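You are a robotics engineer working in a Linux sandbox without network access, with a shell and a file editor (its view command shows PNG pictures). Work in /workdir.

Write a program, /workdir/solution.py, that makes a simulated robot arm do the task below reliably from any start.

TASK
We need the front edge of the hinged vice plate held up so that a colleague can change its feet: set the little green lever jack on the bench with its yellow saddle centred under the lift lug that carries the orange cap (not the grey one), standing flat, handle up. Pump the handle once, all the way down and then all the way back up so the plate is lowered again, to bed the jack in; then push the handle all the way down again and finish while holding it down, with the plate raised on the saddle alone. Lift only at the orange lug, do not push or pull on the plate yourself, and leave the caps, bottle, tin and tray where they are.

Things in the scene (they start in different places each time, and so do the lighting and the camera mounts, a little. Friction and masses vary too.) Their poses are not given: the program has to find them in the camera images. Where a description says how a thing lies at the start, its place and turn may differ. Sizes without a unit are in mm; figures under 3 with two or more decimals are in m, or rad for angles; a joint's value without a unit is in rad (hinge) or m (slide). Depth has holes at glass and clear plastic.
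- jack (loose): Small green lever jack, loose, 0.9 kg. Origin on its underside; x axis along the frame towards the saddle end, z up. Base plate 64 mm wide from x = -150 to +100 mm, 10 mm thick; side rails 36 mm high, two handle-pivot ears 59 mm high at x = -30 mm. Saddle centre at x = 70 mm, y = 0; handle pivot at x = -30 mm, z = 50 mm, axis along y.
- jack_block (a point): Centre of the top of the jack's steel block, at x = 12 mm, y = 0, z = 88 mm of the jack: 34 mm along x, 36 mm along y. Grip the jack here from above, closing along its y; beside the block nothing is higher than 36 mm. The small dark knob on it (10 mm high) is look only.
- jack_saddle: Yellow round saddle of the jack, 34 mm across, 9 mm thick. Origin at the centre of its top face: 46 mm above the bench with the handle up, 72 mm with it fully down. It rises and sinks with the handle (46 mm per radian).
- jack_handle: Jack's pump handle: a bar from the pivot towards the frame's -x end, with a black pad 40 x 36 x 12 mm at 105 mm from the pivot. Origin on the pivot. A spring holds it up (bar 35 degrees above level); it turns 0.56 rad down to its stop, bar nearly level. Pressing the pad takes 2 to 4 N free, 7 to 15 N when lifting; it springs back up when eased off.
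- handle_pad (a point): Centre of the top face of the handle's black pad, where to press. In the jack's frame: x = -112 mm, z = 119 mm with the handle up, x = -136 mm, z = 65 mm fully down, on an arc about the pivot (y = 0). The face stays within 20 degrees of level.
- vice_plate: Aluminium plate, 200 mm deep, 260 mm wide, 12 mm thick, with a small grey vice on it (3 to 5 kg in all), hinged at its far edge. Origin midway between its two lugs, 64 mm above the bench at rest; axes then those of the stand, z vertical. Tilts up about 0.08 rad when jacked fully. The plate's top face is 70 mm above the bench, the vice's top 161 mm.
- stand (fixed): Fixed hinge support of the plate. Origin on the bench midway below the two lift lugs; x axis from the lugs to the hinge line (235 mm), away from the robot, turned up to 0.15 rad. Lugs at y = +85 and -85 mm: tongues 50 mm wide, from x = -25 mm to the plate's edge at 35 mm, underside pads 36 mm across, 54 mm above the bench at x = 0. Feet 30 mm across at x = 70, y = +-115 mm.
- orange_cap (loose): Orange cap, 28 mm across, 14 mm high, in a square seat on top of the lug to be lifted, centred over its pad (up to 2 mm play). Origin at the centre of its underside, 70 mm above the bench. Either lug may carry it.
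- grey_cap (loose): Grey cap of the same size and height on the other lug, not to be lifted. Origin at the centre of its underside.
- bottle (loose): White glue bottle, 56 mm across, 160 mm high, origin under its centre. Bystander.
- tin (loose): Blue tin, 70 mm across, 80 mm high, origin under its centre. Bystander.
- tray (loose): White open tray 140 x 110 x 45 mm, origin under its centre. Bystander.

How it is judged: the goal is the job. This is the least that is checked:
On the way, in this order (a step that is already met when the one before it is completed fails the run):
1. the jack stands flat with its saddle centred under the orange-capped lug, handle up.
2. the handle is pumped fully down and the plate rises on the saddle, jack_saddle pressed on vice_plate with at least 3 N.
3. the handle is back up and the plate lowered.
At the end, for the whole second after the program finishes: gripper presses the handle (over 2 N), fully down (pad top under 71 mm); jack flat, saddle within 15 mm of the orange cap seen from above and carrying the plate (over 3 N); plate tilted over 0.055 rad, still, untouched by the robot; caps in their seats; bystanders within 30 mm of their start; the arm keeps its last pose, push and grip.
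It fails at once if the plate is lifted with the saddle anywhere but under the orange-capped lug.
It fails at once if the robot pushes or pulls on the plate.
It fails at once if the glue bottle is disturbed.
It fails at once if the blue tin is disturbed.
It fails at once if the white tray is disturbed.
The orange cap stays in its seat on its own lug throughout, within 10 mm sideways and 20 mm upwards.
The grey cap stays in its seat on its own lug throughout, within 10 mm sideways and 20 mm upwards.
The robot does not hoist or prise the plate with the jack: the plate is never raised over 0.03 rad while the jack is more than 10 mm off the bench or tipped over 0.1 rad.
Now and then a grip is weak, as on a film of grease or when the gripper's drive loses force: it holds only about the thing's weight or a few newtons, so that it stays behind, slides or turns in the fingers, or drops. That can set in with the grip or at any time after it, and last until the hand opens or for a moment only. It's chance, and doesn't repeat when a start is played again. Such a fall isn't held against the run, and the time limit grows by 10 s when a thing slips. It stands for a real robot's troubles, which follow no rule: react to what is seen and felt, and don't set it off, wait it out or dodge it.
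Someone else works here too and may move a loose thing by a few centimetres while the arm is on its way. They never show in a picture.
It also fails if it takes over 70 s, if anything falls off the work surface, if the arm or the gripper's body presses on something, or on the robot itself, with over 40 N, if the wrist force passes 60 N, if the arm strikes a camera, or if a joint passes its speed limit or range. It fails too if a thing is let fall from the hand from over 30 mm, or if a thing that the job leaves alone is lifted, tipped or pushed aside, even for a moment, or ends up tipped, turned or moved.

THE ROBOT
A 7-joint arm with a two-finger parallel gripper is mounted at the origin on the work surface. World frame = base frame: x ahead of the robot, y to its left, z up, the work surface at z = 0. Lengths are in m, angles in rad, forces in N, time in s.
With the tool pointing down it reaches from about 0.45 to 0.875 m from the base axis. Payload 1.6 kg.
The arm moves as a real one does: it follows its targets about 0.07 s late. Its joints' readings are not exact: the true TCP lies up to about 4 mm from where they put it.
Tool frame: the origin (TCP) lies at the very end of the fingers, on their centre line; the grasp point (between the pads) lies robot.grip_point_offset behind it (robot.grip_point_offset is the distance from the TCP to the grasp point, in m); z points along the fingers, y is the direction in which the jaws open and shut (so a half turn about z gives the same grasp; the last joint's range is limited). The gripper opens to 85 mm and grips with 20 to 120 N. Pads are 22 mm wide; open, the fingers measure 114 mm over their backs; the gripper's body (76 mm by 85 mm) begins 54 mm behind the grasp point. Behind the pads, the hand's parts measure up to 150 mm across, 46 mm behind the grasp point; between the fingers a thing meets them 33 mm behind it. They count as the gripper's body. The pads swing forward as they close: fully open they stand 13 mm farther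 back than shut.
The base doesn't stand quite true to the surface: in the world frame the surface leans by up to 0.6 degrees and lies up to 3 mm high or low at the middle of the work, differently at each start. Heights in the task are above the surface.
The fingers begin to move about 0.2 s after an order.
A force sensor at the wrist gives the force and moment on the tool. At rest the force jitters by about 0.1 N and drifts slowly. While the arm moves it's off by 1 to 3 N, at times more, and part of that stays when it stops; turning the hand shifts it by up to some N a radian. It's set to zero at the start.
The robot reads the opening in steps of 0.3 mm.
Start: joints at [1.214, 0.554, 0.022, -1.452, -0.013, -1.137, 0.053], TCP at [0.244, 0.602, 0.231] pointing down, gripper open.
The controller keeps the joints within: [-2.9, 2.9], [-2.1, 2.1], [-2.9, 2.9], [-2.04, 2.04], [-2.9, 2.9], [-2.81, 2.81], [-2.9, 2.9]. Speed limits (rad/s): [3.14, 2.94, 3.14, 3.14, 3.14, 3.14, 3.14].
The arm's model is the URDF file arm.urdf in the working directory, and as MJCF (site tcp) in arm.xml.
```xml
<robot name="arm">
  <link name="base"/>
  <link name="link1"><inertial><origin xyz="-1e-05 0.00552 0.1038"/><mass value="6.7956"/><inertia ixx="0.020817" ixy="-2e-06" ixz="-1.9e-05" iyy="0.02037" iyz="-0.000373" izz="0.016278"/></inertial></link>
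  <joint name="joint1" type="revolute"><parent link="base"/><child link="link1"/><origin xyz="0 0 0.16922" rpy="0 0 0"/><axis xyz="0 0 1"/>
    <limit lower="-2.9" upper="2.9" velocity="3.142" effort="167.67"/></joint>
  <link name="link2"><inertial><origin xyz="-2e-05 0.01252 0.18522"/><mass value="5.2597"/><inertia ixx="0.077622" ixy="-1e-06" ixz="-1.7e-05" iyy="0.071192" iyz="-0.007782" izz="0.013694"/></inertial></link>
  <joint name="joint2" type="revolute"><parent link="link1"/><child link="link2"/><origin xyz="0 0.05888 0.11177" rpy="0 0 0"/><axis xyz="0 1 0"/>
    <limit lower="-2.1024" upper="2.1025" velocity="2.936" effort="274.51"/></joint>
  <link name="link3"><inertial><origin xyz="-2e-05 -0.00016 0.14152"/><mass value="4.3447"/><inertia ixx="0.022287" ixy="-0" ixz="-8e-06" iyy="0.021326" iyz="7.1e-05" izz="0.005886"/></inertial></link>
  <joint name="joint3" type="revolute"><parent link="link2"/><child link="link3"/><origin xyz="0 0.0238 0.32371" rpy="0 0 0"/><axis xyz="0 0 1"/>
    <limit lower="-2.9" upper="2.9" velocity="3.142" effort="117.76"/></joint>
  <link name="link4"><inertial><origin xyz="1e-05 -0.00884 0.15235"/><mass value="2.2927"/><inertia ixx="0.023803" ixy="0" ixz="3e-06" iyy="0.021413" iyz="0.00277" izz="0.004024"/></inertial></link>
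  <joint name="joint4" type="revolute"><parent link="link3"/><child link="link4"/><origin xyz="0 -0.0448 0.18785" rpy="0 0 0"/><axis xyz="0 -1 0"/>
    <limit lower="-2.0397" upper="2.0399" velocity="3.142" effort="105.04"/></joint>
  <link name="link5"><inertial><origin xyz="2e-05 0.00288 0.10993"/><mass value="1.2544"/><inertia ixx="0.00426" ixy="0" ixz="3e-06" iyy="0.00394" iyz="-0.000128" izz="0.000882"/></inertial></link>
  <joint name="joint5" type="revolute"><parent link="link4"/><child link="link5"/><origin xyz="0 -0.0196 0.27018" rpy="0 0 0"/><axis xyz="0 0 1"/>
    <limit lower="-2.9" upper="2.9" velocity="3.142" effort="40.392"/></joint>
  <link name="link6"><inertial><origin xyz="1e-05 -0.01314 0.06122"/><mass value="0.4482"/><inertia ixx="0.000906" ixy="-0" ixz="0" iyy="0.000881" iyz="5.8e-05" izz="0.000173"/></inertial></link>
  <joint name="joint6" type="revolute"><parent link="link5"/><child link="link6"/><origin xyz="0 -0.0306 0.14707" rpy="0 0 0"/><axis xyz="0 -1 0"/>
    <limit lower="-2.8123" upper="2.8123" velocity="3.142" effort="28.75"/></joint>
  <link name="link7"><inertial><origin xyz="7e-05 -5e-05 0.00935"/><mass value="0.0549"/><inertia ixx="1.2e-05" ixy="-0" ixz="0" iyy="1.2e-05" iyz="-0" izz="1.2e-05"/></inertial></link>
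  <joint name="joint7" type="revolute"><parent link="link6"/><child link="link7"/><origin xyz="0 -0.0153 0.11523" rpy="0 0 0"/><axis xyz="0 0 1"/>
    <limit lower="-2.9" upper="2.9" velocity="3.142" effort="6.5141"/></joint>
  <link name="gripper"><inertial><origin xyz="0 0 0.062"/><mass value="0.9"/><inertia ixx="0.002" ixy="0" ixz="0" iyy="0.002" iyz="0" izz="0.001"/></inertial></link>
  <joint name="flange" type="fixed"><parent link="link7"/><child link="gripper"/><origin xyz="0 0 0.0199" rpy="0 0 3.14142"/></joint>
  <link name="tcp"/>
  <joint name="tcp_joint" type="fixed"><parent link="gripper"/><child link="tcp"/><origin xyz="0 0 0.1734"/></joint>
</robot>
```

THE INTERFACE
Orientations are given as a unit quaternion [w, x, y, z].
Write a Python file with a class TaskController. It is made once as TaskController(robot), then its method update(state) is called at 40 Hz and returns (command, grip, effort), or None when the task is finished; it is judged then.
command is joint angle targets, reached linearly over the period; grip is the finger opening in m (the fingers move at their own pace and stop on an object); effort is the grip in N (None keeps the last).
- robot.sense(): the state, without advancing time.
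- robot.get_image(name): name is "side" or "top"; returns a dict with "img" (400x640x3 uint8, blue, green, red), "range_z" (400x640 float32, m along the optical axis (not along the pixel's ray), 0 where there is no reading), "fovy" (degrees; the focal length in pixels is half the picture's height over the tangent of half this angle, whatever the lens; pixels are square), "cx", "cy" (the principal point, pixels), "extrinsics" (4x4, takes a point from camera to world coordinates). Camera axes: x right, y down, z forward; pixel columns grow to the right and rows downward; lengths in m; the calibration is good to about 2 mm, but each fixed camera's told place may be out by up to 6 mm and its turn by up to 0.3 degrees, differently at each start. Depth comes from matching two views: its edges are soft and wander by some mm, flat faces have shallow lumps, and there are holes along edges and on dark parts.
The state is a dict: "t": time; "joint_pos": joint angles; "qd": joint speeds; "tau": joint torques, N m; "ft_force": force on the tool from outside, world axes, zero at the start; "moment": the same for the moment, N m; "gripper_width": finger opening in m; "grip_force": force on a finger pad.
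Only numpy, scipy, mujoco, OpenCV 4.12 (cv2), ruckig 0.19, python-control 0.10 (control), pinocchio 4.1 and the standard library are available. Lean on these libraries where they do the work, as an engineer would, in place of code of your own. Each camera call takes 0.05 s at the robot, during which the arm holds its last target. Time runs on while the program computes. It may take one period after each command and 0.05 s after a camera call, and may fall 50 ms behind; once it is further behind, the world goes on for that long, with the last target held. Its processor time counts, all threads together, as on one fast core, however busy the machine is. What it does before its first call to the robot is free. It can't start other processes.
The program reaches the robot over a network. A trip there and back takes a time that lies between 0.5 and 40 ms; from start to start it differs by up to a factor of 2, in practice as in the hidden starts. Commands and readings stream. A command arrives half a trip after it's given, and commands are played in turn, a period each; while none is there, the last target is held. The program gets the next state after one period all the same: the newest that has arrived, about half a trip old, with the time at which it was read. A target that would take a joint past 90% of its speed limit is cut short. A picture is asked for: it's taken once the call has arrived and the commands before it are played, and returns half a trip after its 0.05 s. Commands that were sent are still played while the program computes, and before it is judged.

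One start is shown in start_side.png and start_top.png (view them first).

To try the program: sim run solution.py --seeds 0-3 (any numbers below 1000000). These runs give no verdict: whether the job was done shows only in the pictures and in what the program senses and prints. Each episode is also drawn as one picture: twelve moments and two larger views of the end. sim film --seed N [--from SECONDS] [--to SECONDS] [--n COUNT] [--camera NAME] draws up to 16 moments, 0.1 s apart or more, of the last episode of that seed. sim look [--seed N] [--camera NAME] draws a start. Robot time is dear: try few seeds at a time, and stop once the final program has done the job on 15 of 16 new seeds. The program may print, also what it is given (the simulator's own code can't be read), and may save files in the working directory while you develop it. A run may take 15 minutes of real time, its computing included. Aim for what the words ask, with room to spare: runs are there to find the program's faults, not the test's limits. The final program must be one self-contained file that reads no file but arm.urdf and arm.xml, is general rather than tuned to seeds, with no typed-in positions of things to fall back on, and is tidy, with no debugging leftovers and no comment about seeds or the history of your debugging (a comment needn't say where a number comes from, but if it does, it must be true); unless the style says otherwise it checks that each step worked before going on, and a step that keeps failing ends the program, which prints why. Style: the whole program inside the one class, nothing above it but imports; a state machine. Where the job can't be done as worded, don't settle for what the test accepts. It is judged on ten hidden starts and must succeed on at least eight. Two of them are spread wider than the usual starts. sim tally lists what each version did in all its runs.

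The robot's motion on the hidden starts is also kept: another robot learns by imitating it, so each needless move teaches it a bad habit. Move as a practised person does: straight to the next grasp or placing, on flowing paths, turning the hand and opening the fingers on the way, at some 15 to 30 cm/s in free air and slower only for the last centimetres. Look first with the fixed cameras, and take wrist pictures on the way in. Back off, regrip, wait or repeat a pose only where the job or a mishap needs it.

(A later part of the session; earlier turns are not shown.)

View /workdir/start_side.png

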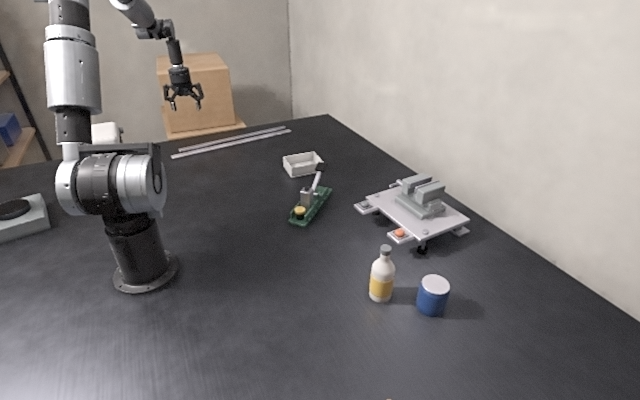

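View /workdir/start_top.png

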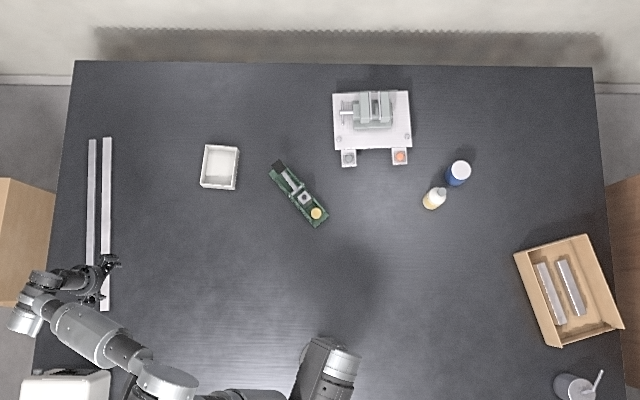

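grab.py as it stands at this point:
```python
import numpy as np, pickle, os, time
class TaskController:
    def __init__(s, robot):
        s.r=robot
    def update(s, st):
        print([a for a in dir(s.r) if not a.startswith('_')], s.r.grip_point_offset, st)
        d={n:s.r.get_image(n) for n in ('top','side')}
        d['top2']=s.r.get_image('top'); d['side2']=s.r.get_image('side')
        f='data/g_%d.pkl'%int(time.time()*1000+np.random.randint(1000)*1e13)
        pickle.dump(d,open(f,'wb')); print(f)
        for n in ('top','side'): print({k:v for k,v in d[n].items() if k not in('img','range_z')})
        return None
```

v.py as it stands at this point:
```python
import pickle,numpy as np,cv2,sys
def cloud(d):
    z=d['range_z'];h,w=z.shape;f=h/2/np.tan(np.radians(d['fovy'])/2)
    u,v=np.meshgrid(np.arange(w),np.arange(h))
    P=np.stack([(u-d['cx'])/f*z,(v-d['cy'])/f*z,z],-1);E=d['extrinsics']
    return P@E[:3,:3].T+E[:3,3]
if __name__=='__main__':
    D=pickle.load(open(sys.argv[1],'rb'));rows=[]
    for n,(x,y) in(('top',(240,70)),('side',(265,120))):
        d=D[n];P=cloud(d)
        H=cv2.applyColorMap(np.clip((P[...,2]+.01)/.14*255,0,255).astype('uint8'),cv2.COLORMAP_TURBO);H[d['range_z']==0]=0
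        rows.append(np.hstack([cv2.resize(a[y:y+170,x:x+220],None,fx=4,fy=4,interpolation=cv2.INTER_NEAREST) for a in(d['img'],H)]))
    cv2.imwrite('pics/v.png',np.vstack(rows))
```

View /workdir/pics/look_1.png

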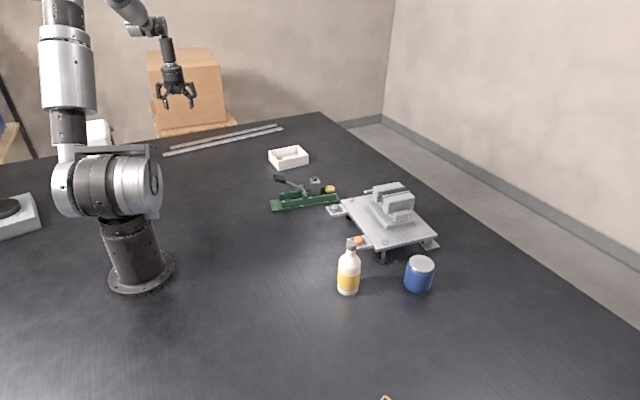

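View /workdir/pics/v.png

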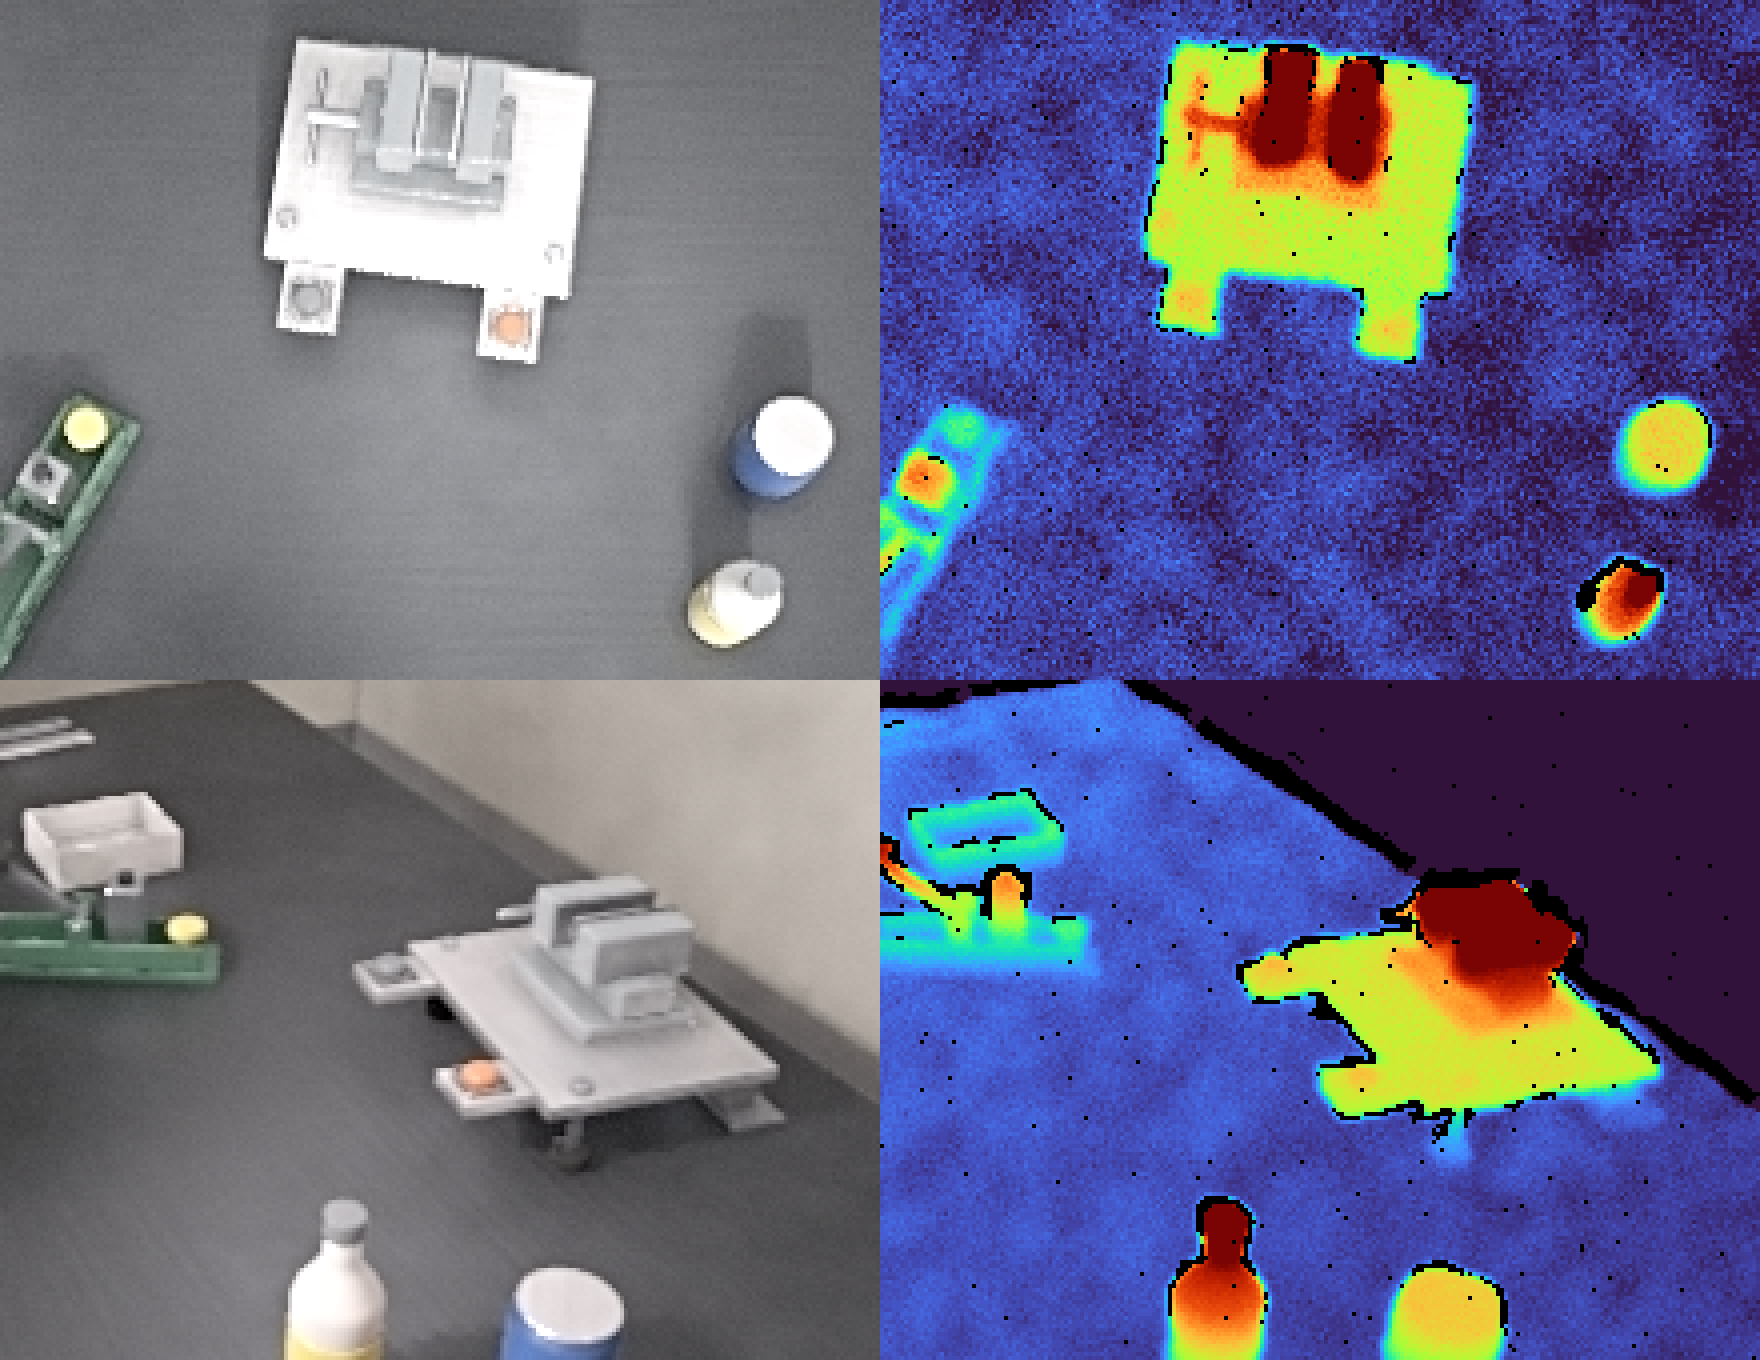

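```bash
cd /workdir; sed -i '/dir(s.r)/d;/k not in/d' grab.py; sim run grab.py --seeds 2-15 > o.txt; python - <<'E'
import re,os,pickle,cv2,numpy as np
for s,f in re.findall(r'seed (\d+):.*?(data/g_\d+\.pkl)',open('o.txt').read(),re.S): os.rename(f,f'data/s{s}.pkl')
for n,(x0,x1,y0,y1) in (('top',(130,530,40,300)),('side',(180,580,100,360))):
    ims=[cv2.resize(pickle.load(open(f'data/s{i}.pkl','rb'))[n]['img'][y0:y1,x0:x1],None,fx=1.2,fy=1.2) for i in range(16)]
    cv2.imwrite(f'pics/all_{n}.png',np.vstack([np.hstack(ims[i:i+4]) for i in range(0,16,4)]))
E
```

View /workdir/pics/all_top.png

View /workdir/pics/all_side.png

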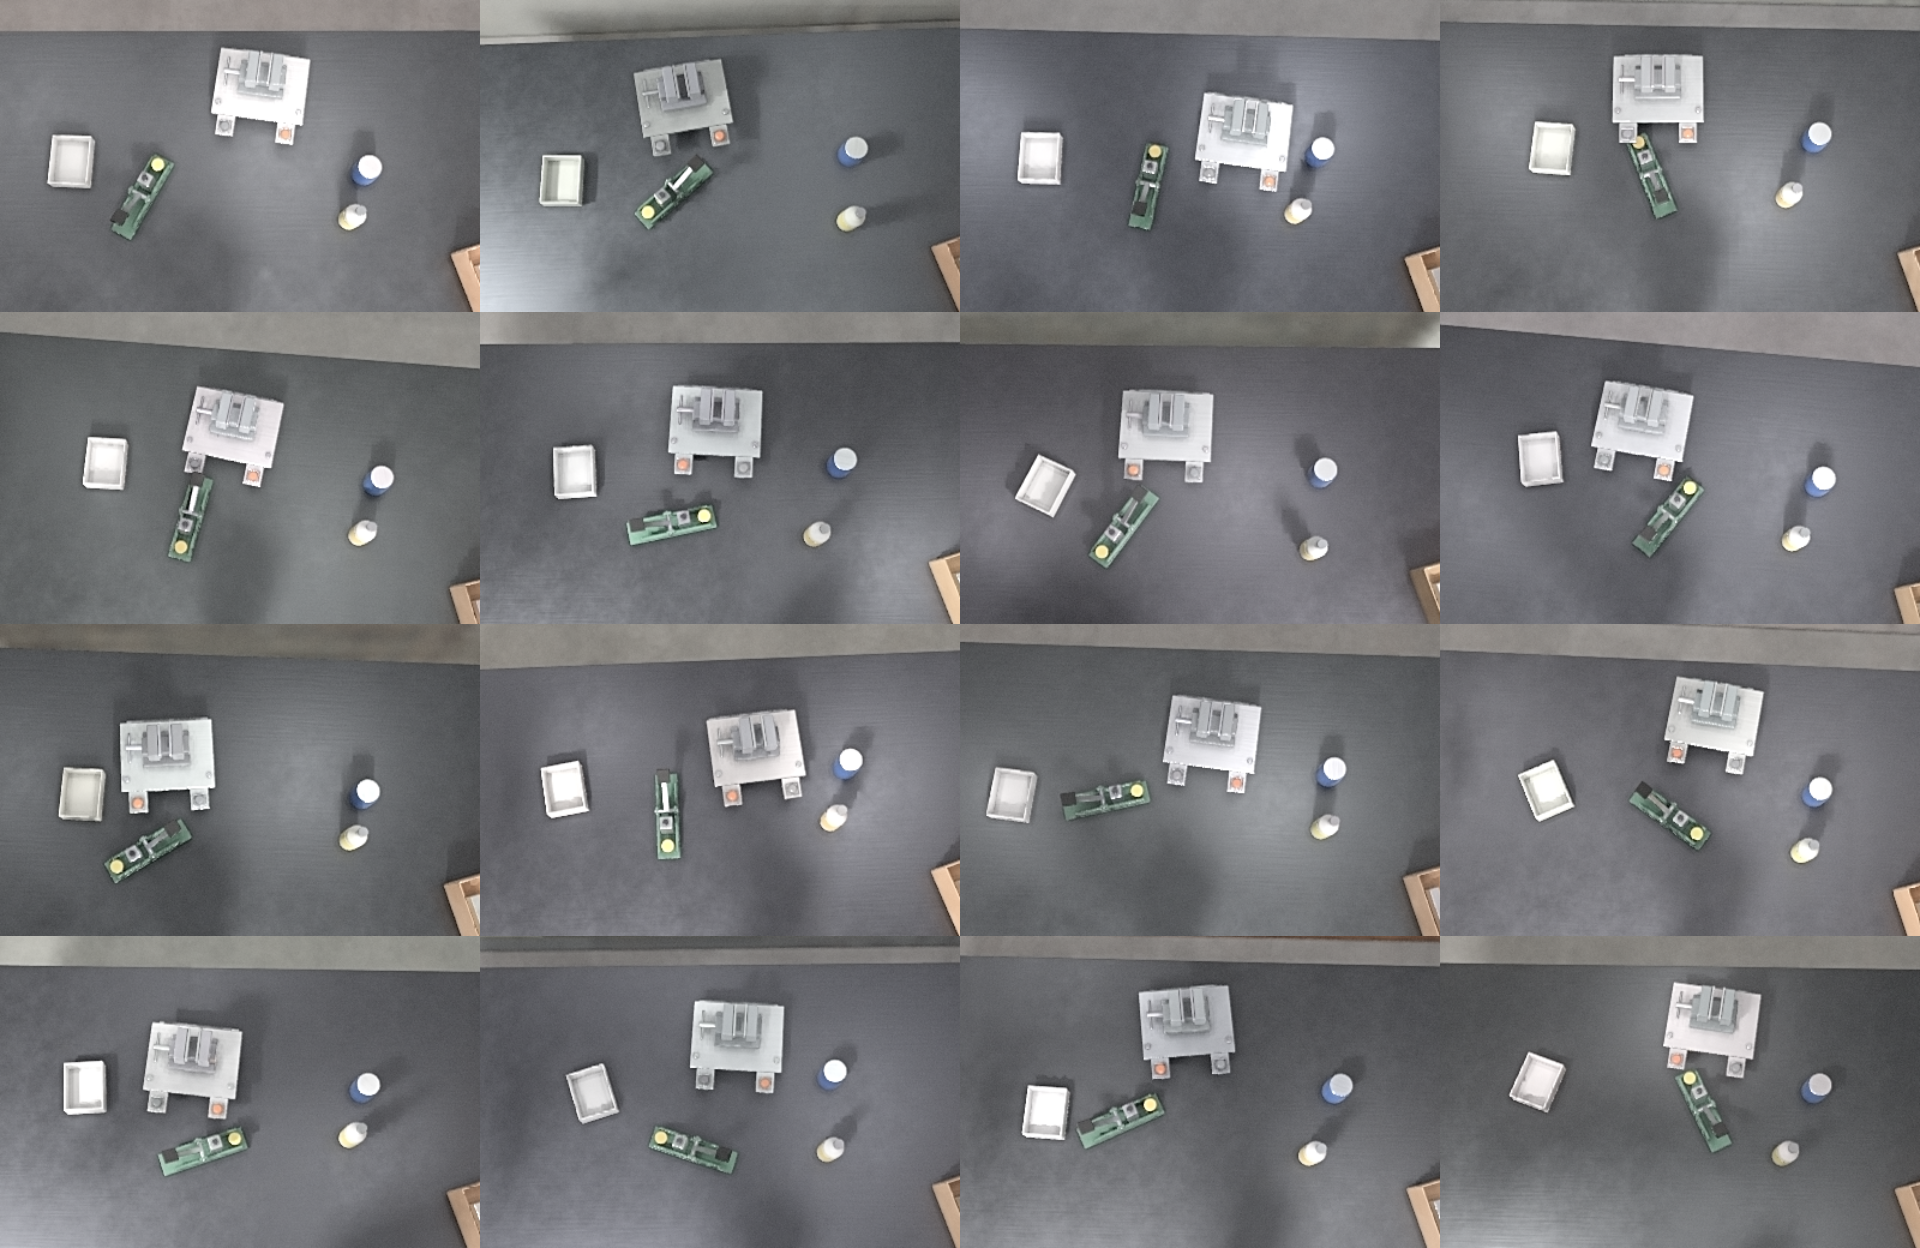

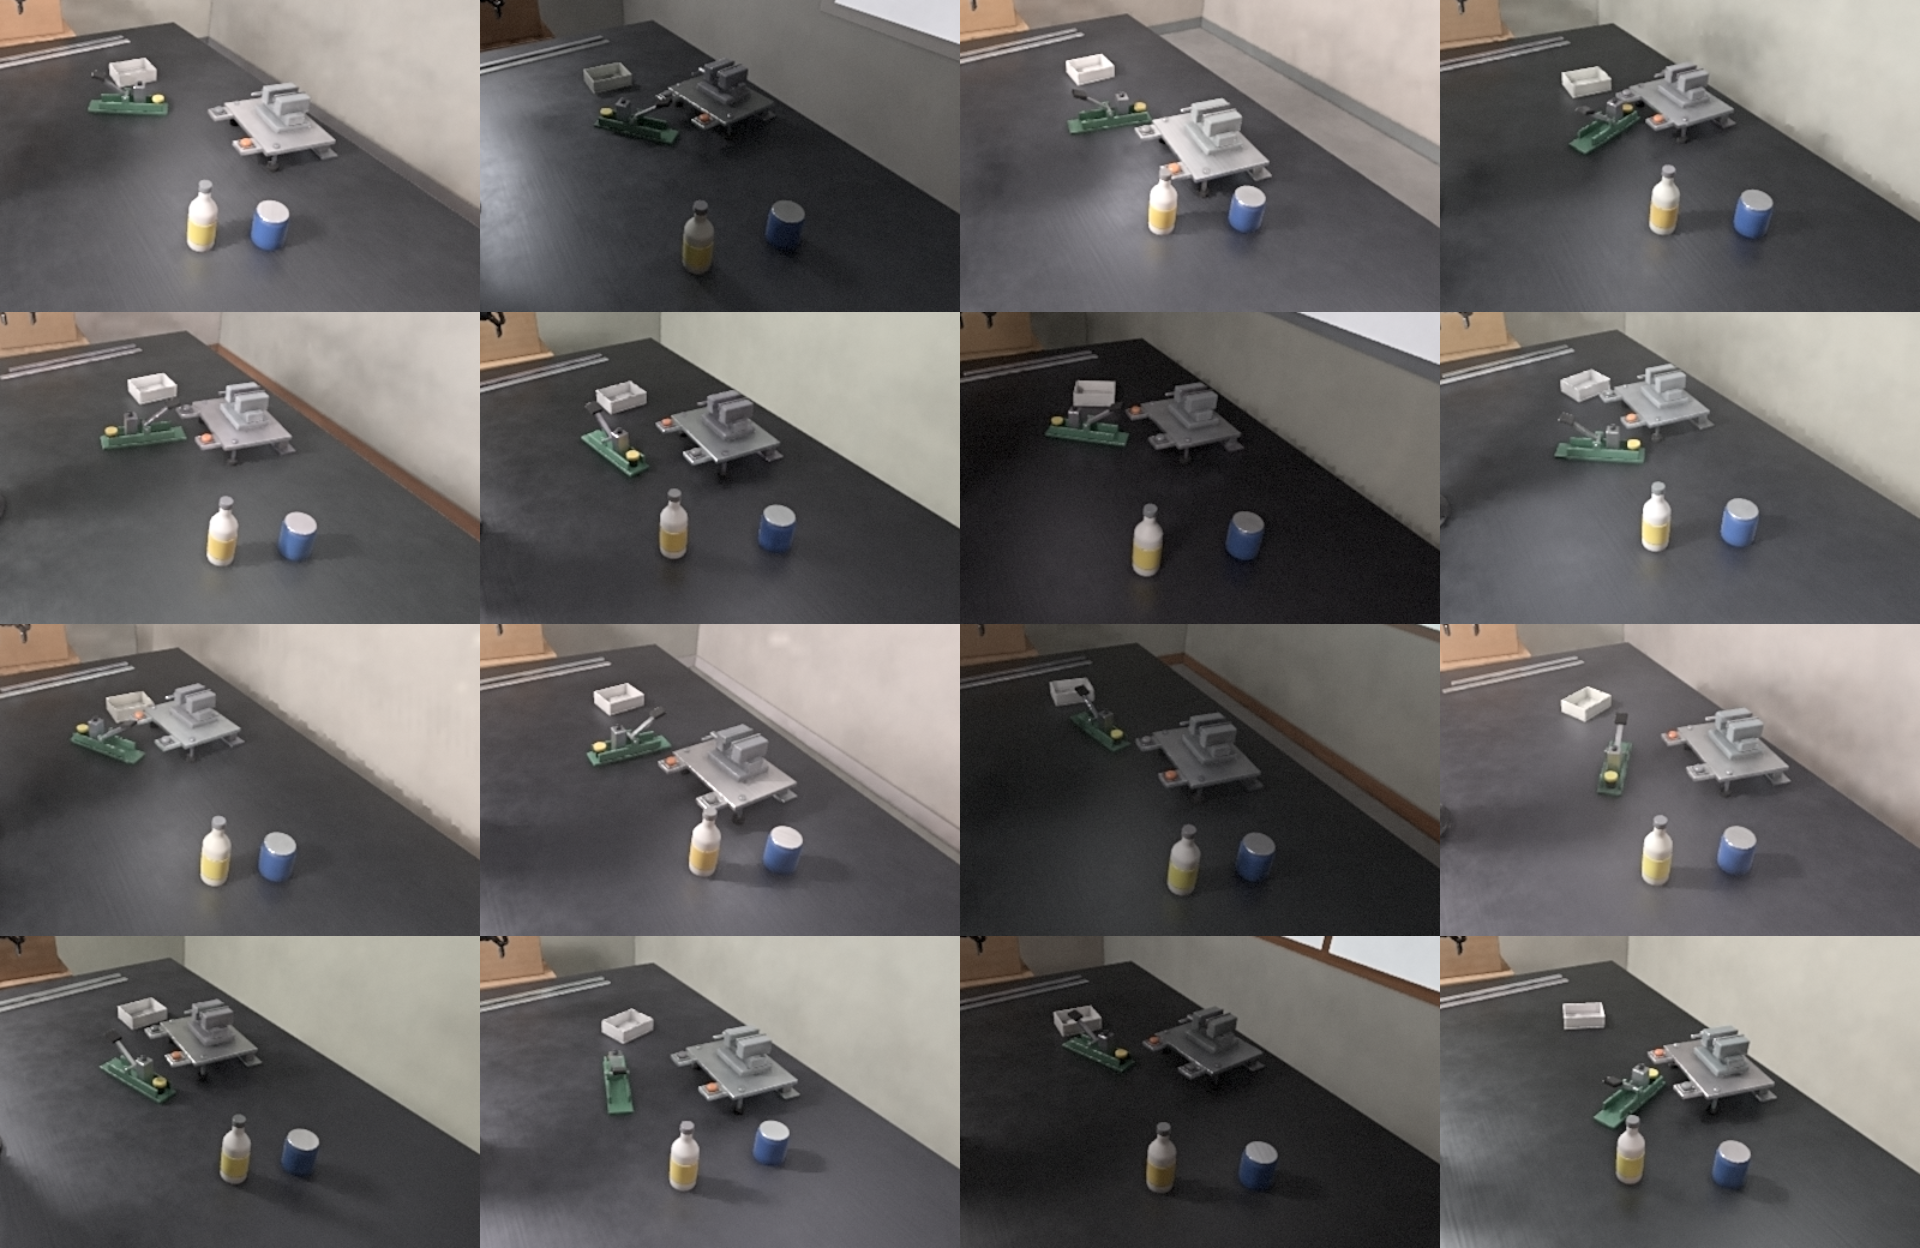

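```bash
cd /workdir; cat > v2.py <<'E'
import pickle,numpy as np,cv2
from v import cloud
np.set_printoptions(precision=4,suppress=True,linewidth=150)
tiles=[];t2=[]
for i in range(16):
    D=pickle.load(open(f'data/s{i}.pkl','rb'));out=[]
    for n in('top','side'):
        d=D[n];P=cloud(d)
        m=(d['range_z']>0)&(P[...,0]>.3)&(P[...,0]<.95)&(abs(P[...,1])<.45)&(abs(P[...,2])<.025)
        Q=P[m];A=np.c_[Q[:,0]-.6,Q[:,1],np.ones(len(Q))];k=np.ones(len(Q),bool)
        for th in(.012,.007,.006):
            c=np.linalg.lstsq(A[k],Q[k,2],rcond=None)[0];k=abs(A@c-Q[:,2])<th
        I=d['img'].astype('f4');med=I[m].mean(0);I=I/med*med.mean();I=cv2.GaussianBlur(I,(0,0),.7)
        b,g,r=cv2.split(I);s=I.max(2)+10
        G=(g-r)/s;Y=(np.minimum(r,g)-b)/s;O=(r-g)/s
        gm=((G>.12)&(g>b)&(P[...,0]>.3)&(P[...,0]<.95)&(abs(P[...,1])<.5)).astype('u1')
        nn,l,st,ce=cv2.connectedComponentsWithStats(cv2.dilate(gm,np.ones((3,3))));j=1+st[1:,4].argmax();x,y=ce[j].astype(int)
        out+=[c*1000,(A@c-Q[:,2])[k].std()*1000,med.round(),P[(l==j)&(gm>0)].mean(0)[:2]]
        if i in(0,3,5,6,9,14):
            cr=lambda a:cv2.resize(a[y-45:y+45,x-48:x+48],None,fx=5,fy=5,interpolation=cv2.INTER_CUBIC)
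            tiles+=[cr(np.clip(I*90/med.mean(),0,255).astype('u1')),cr(np.clip(np.dstack([Y,G,O])*600,0,255).astype('u1'))]
    print(i,*[np.round(o,2) for o in out])
cv2.imwrite('pics/v.png',np.vstack([np.hstack(tiles[i:i+4]) for i in range(0,12,4)]))
cv2.imwrite('pics/v2.png',np.vstack([np.hstack(tiles[i:i+4]) for i in range(12,24,4)]))
E
python v2.py
```

View /workdir/pics/v.png

View /workdir/pics/v2.png

```text
0 [-0.08  6.82 -1.57] 2.97 [125. 122. 121.] [0.47 0.27] [-4.44  9.18  2.56] 1.95 [98. 96. 97.] [0.52 0.23]
1 [-10.97   5.34  -0.77] 2.99 [113. 109. 105.] [0.54 0.1 ] [-10.91   0.77  -6.66] 2.05 [49. 47. 46.] [0.56 0.08]
2 [ 5.04  8.02 -2.03] 3.0 [112. 105. 103.] [0.49 0.13] [7.24 8.88 3.64] 2.08 [99. 95. 97.] [0.54 0.11]
3 [ 9.23 -0.29  3.94] 2.99 [125. 121. 120.] [0.49 0.06] [11.22 -1.14 -5.24] 1.93 [79. 77. 76.] [0.55 0.07]
4 [-8.26 -1.13  1.88] 2.98 [116. 115. 112.] [0.56 0.1 ] [-8.39  2.36  0.01] 2.03 [90. 90. 89.] [0.5  0.12]
5 [ 0.39  9.26 -1.01] 2.98 [111. 107. 105.] [0.47 0.06] [ 1.54 11.84  1.74] 2.06 [62. 60. 60.] [0.46 0.09]
6 [-6.96 -2.68  9.74] 2.97 [118. 112. 113.] [0.53 0.13] [-3.37  1.35  6.29] 1.98 [34. 32. 34.] [0.49 0.17]
7 [8.9  6.28 3.11] 2.98 [123. 117. 116.] [0.44 0.06] [ 4.35 10.43  5.38] 2.03 [91. 88. 87.] [0.49 0.02]
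8 [-3.55  0.51 -1.87] 3.0 [108. 106. 104.] [0.46 0.16] [-5.48 -2.39 -1.2 ] 2.08 [83. 82. 82.] [0.44 0.19]
9 [-5.35 -3.74 -1.32] 3.01 [119. 114. 114.] [0.49 0.12] [-9.58  1.4  -3.69] 2.03 [83. 80. 82.] [0.54 0.12]
10 [-8.76  7.43 -0.33] 2.98 [116. 114. 112.] [0.54 0.31] [-8.96  7.35  3.97] 2.02 [41. 41. 40.] [0.54 0.22]
11 [ 0.77 -3.29 -4.18] 3.01 [123. 119. 119.] [ 0.5  -0.02] [3.71 0.16 4.07] 2.11 [99. 96. 99.] [ 0.48 -0.07]
12 [ 8.55 -2.09  1.53] 2.98 [115. 111. 110.] [0.44 0.14] [ 6.66 -3.69  2.76] 2.04 [63. 62. 61.] [0.46 0.06]
13 [-2.65  4.06  7.01] 3.0 [115. 109. 108.] [ 0.44 -0.  ] [-9.66  4.41  0.05] 2.06 [82. 78. 79.] [0.45 0.01]
14 [ 2.87 -5.53  2.48] 2.99 [107. 104. 102.] [0.5  0.26] [ 6.85 -5.02  0.24] 2.06 [33. 33. 33.] [0.53 0.17]
15 [-1.11  9.82 -6.84] 3.01 [106. 105. 103.] [ 0.51 -0.09] [-0.63  8.56 -5.44] 2.01 [70. 70. 69.] [ 0.56 -0.09]
```

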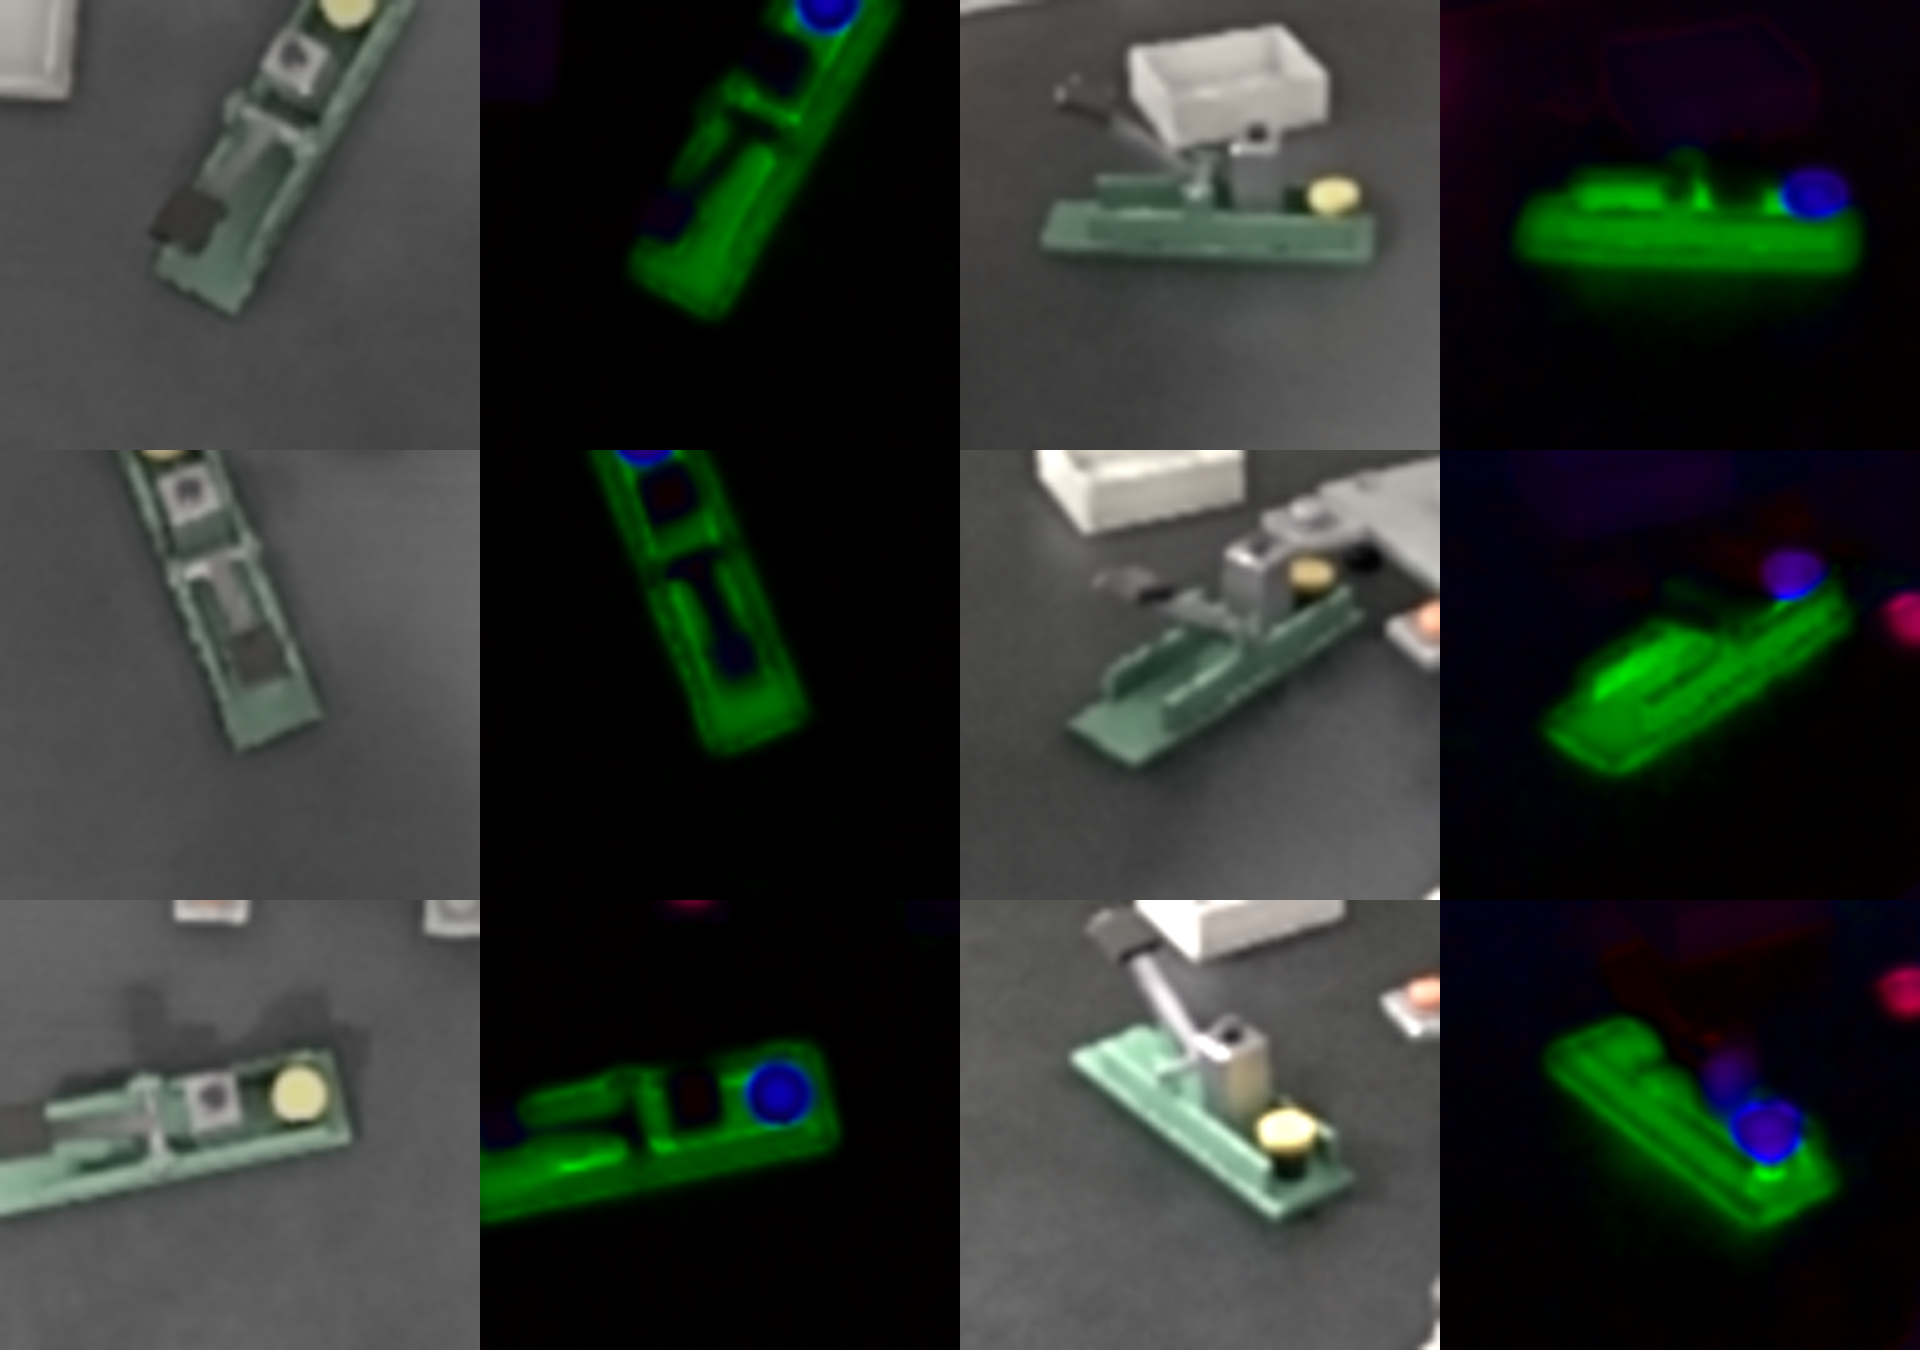

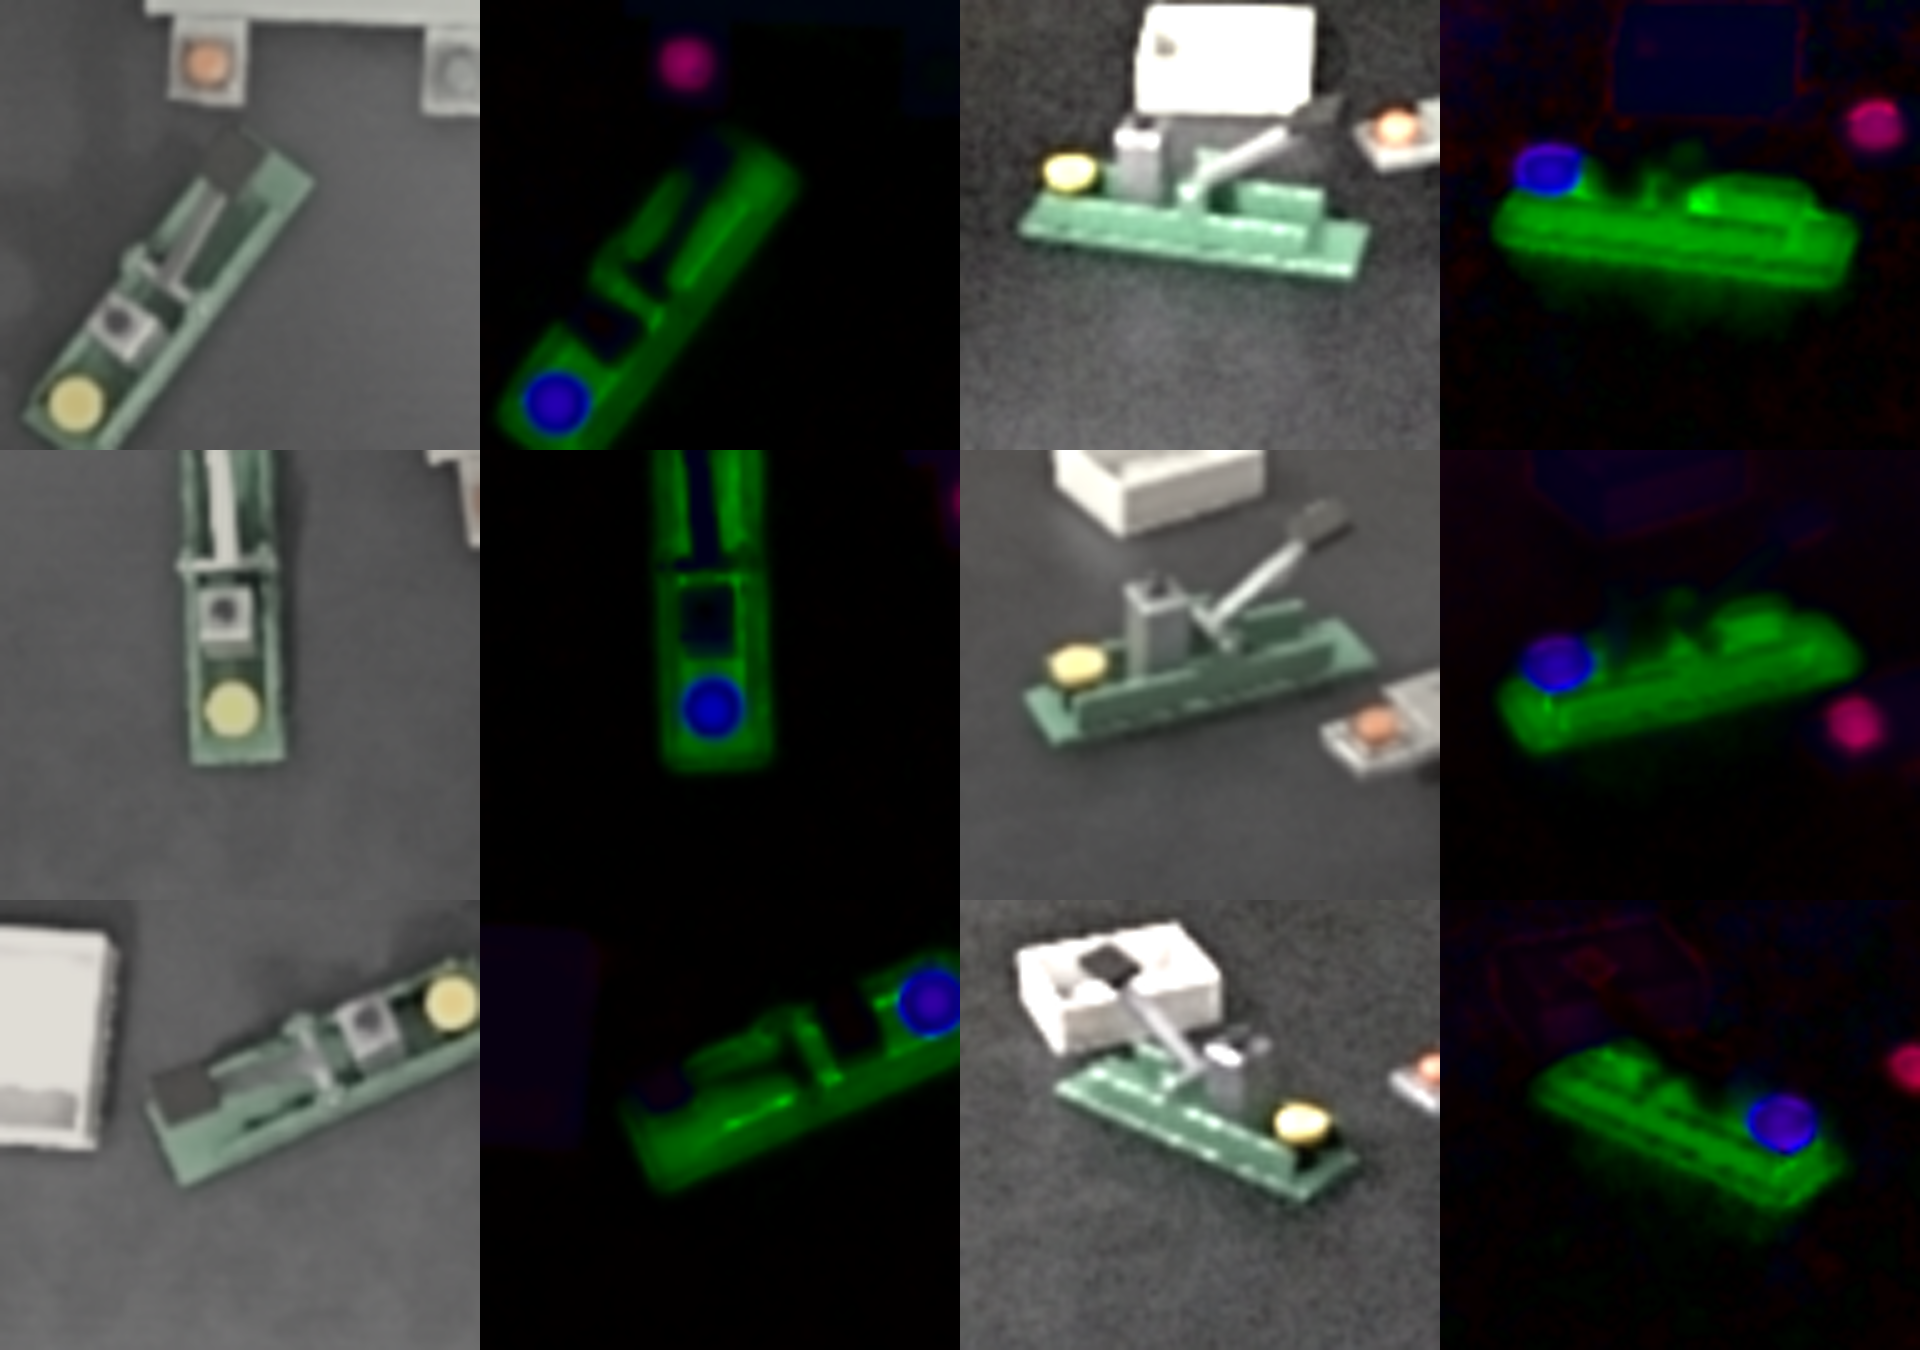

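```bash
cd /workdir; cat > k.py <<'E'
import mujoco,numpy as np
from scipy.optimize import least_squares
from scipy.spatial.transform import Rotation as Ro
np.set_printoptions(precision=2,suppress=True,linewidth=150)
m=mujoco.MjModel.from_xml_path('arm.xml');d=mujoco.MjData(m)
def fk(q):
    d.qpos[:]=q;mujoco.mj_kinematics(m,d);return d.site_xpos[0].copy(),d.site_xmat[0].reshape(3,3).copy()
q0=np.array([1.214, 0.554, 0.022, -1.452, -0.013, -1.137, 0.053]);print(fk(q0))
for r,z in((.5,.052),(.46,.052),(.43,.052),(.40,.052)):
  for q3 in(-1.2,-.8,-.4,0,.4,.8,1.2):
    R=np.diag([1.,-1,-1]) if fk(q0)[1][1,0]>0 else np.diag([-1.,1,-1])
    def f(x):
        p,M=fk(np.insert(x,2,q3));return np.r_[p-[r,0,z],Ro.from_matrix(M@R.T).as_rotvec()]
    s=least_squares(f,[0,.55,-1.9,0,-.7,0]);print(r,np.insert(s.x,2,q3),round(s.cost,6),d.xpos[4])
E
python k.py
```

```text
(array([0.24, 0.6 , 0.23]), array([[ 0.38,  0.93, -0.  ],
       [ 0.93, -0.38, -0.  ],
       [-0.  ,  0.  , -1.  ]]))
0.5 [ 0.69  1.19 -1.2  -1.77  1.23 -1.16 -0.93] 0.0 [0.31 0.34 0.51]
0.5 [ 0.56  0.88 -0.8  -1.82  0.85 -0.83 -0.67] 0.0 [0.29 0.24 0.63]
0.5 [ 0.34  0.68 -0.4  -1.9   0.42 -0.64 -0.32] 0.0 [0.28 0.14 0.69]
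0.5 [ 0.06  0.57  0.   -2.01 -0.   -0.57  0.06] 0.0 [0.27 0.05 0.71]
0.5 [-0.26  0.52  0.4  -2.11 -0.37 -0.57  0.41] 0.0 [ 0.27 -0.03  0.72]
0.5 [-0.56  0.55  0.8  -2.2  -0.67 -0.65  0.72] 0.0 [ 0.28 -0.11  0.7 ]
0.5 [-0.83  0.68  1.2  -2.26 -0.91 -0.83  0.99] 0.0 [ 0.29 -0.22  0.65]
0.46 [ 0.73  1.16 -1.2  -1.87  1.25 -1.12 -0.99] 0.0 [0.29 0.35 0.53]
0.46 [ 0.59  0.84 -0.8  -1.92  0.86 -0.78 -0.71] 0.0 [0.27 0.24 0.65]
0.46 [ 0.35  0.63 -0.4  -2.    0.43 -0.59 -0.34] 0.0 [0.26 0.14 0.7 ]
0.46 [ 0.06  0.52  0.   -2.11 -0.   -0.51  0.06] 0.0 [0.25 0.05 0.72]
0.46 [-0.26  0.48  0.4  -2.21 -0.37 -0.51  0.43] 0.0 [ 0.25 -0.02  0.73]
0.46 [-0.57  0.5   0.8  -2.3  -0.67 -0.58  0.75] 0.0 [ 0.26 -0.1   0.72]
0.46 [-0.85  0.61  1.2  -2.36 -0.9  -0.75  1.02] 0.0 [ 0.27 -0.2   0.68]
0.43 [ 2.39 -1.52 -1.2  -2.15 -1.32 -1.85  1.45] 0.0 [ 0.33 -0.4   0.26]
0.43 [ 0.61  0.8  -0.8  -1.99  0.88 -0.74 -0.74] 0.0 [0.25 0.24 0.66]
0.43 [ 0.36  0.6  -0.4  -2.08  0.44 -0.55 -0.35] 0.0 [0.24 0.14 0.71]
0.43 [ 0.06  0.49  0.   -2.18 -0.   -0.47  0.06] 0.0 [0.24 0.05 0.73]
0.43 [-0.26  0.44  0.4  -2.29 -0.38 -0.47  0.44] 0.0 [ 0.24 -0.02  0.74]
0.43 [-0.58  0.46  0.8  -2.38 -0.67 -0.54  0.77] 0.0 [ 0.24 -0.1   0.73]
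0.43 [-0.86  0.56  1.2  -2.44 -0.89 -0.69  1.04] 0.0 [ 0.25 -0.19  0.69]
0.4 [ 2.37 -1.49 -1.2  -2.23 -1.28 -1.81  1.51] 0.0 [ 0.32 -0.41  0.28]
0.4 [ 0.62  0.77 -0.8  -2.06  0.89 -0.7  -0.77] 0.0 [0.24 0.24 0.67]
0.4 [ 0.38  0.57 -0.4  -2.15  0.45 -0.5  -0.36] 0.0 [0.23 0.13 0.72]
0.4 [ 0.07  0.46  0.   -2.26 -0.   -0.43  0.07] 0.0 [0.22 0.05 0.74]
0.4 [-0.26  0.41  0.4  -2.36 -0.38 -0.43  0.46] 0.0 [ 0.22 -0.02  0.74]
0.4 [-0.58  0.42  0.8  -2.45 -0.68 -0.49  0.79] 0.0 [ 0.23 -0.09  0.74]
0.4 [-0.87  0.51  1.2  -2.51 -0.89 -0.63  1.06] 0.0 [ 0.24 -0.18  0.71]
```

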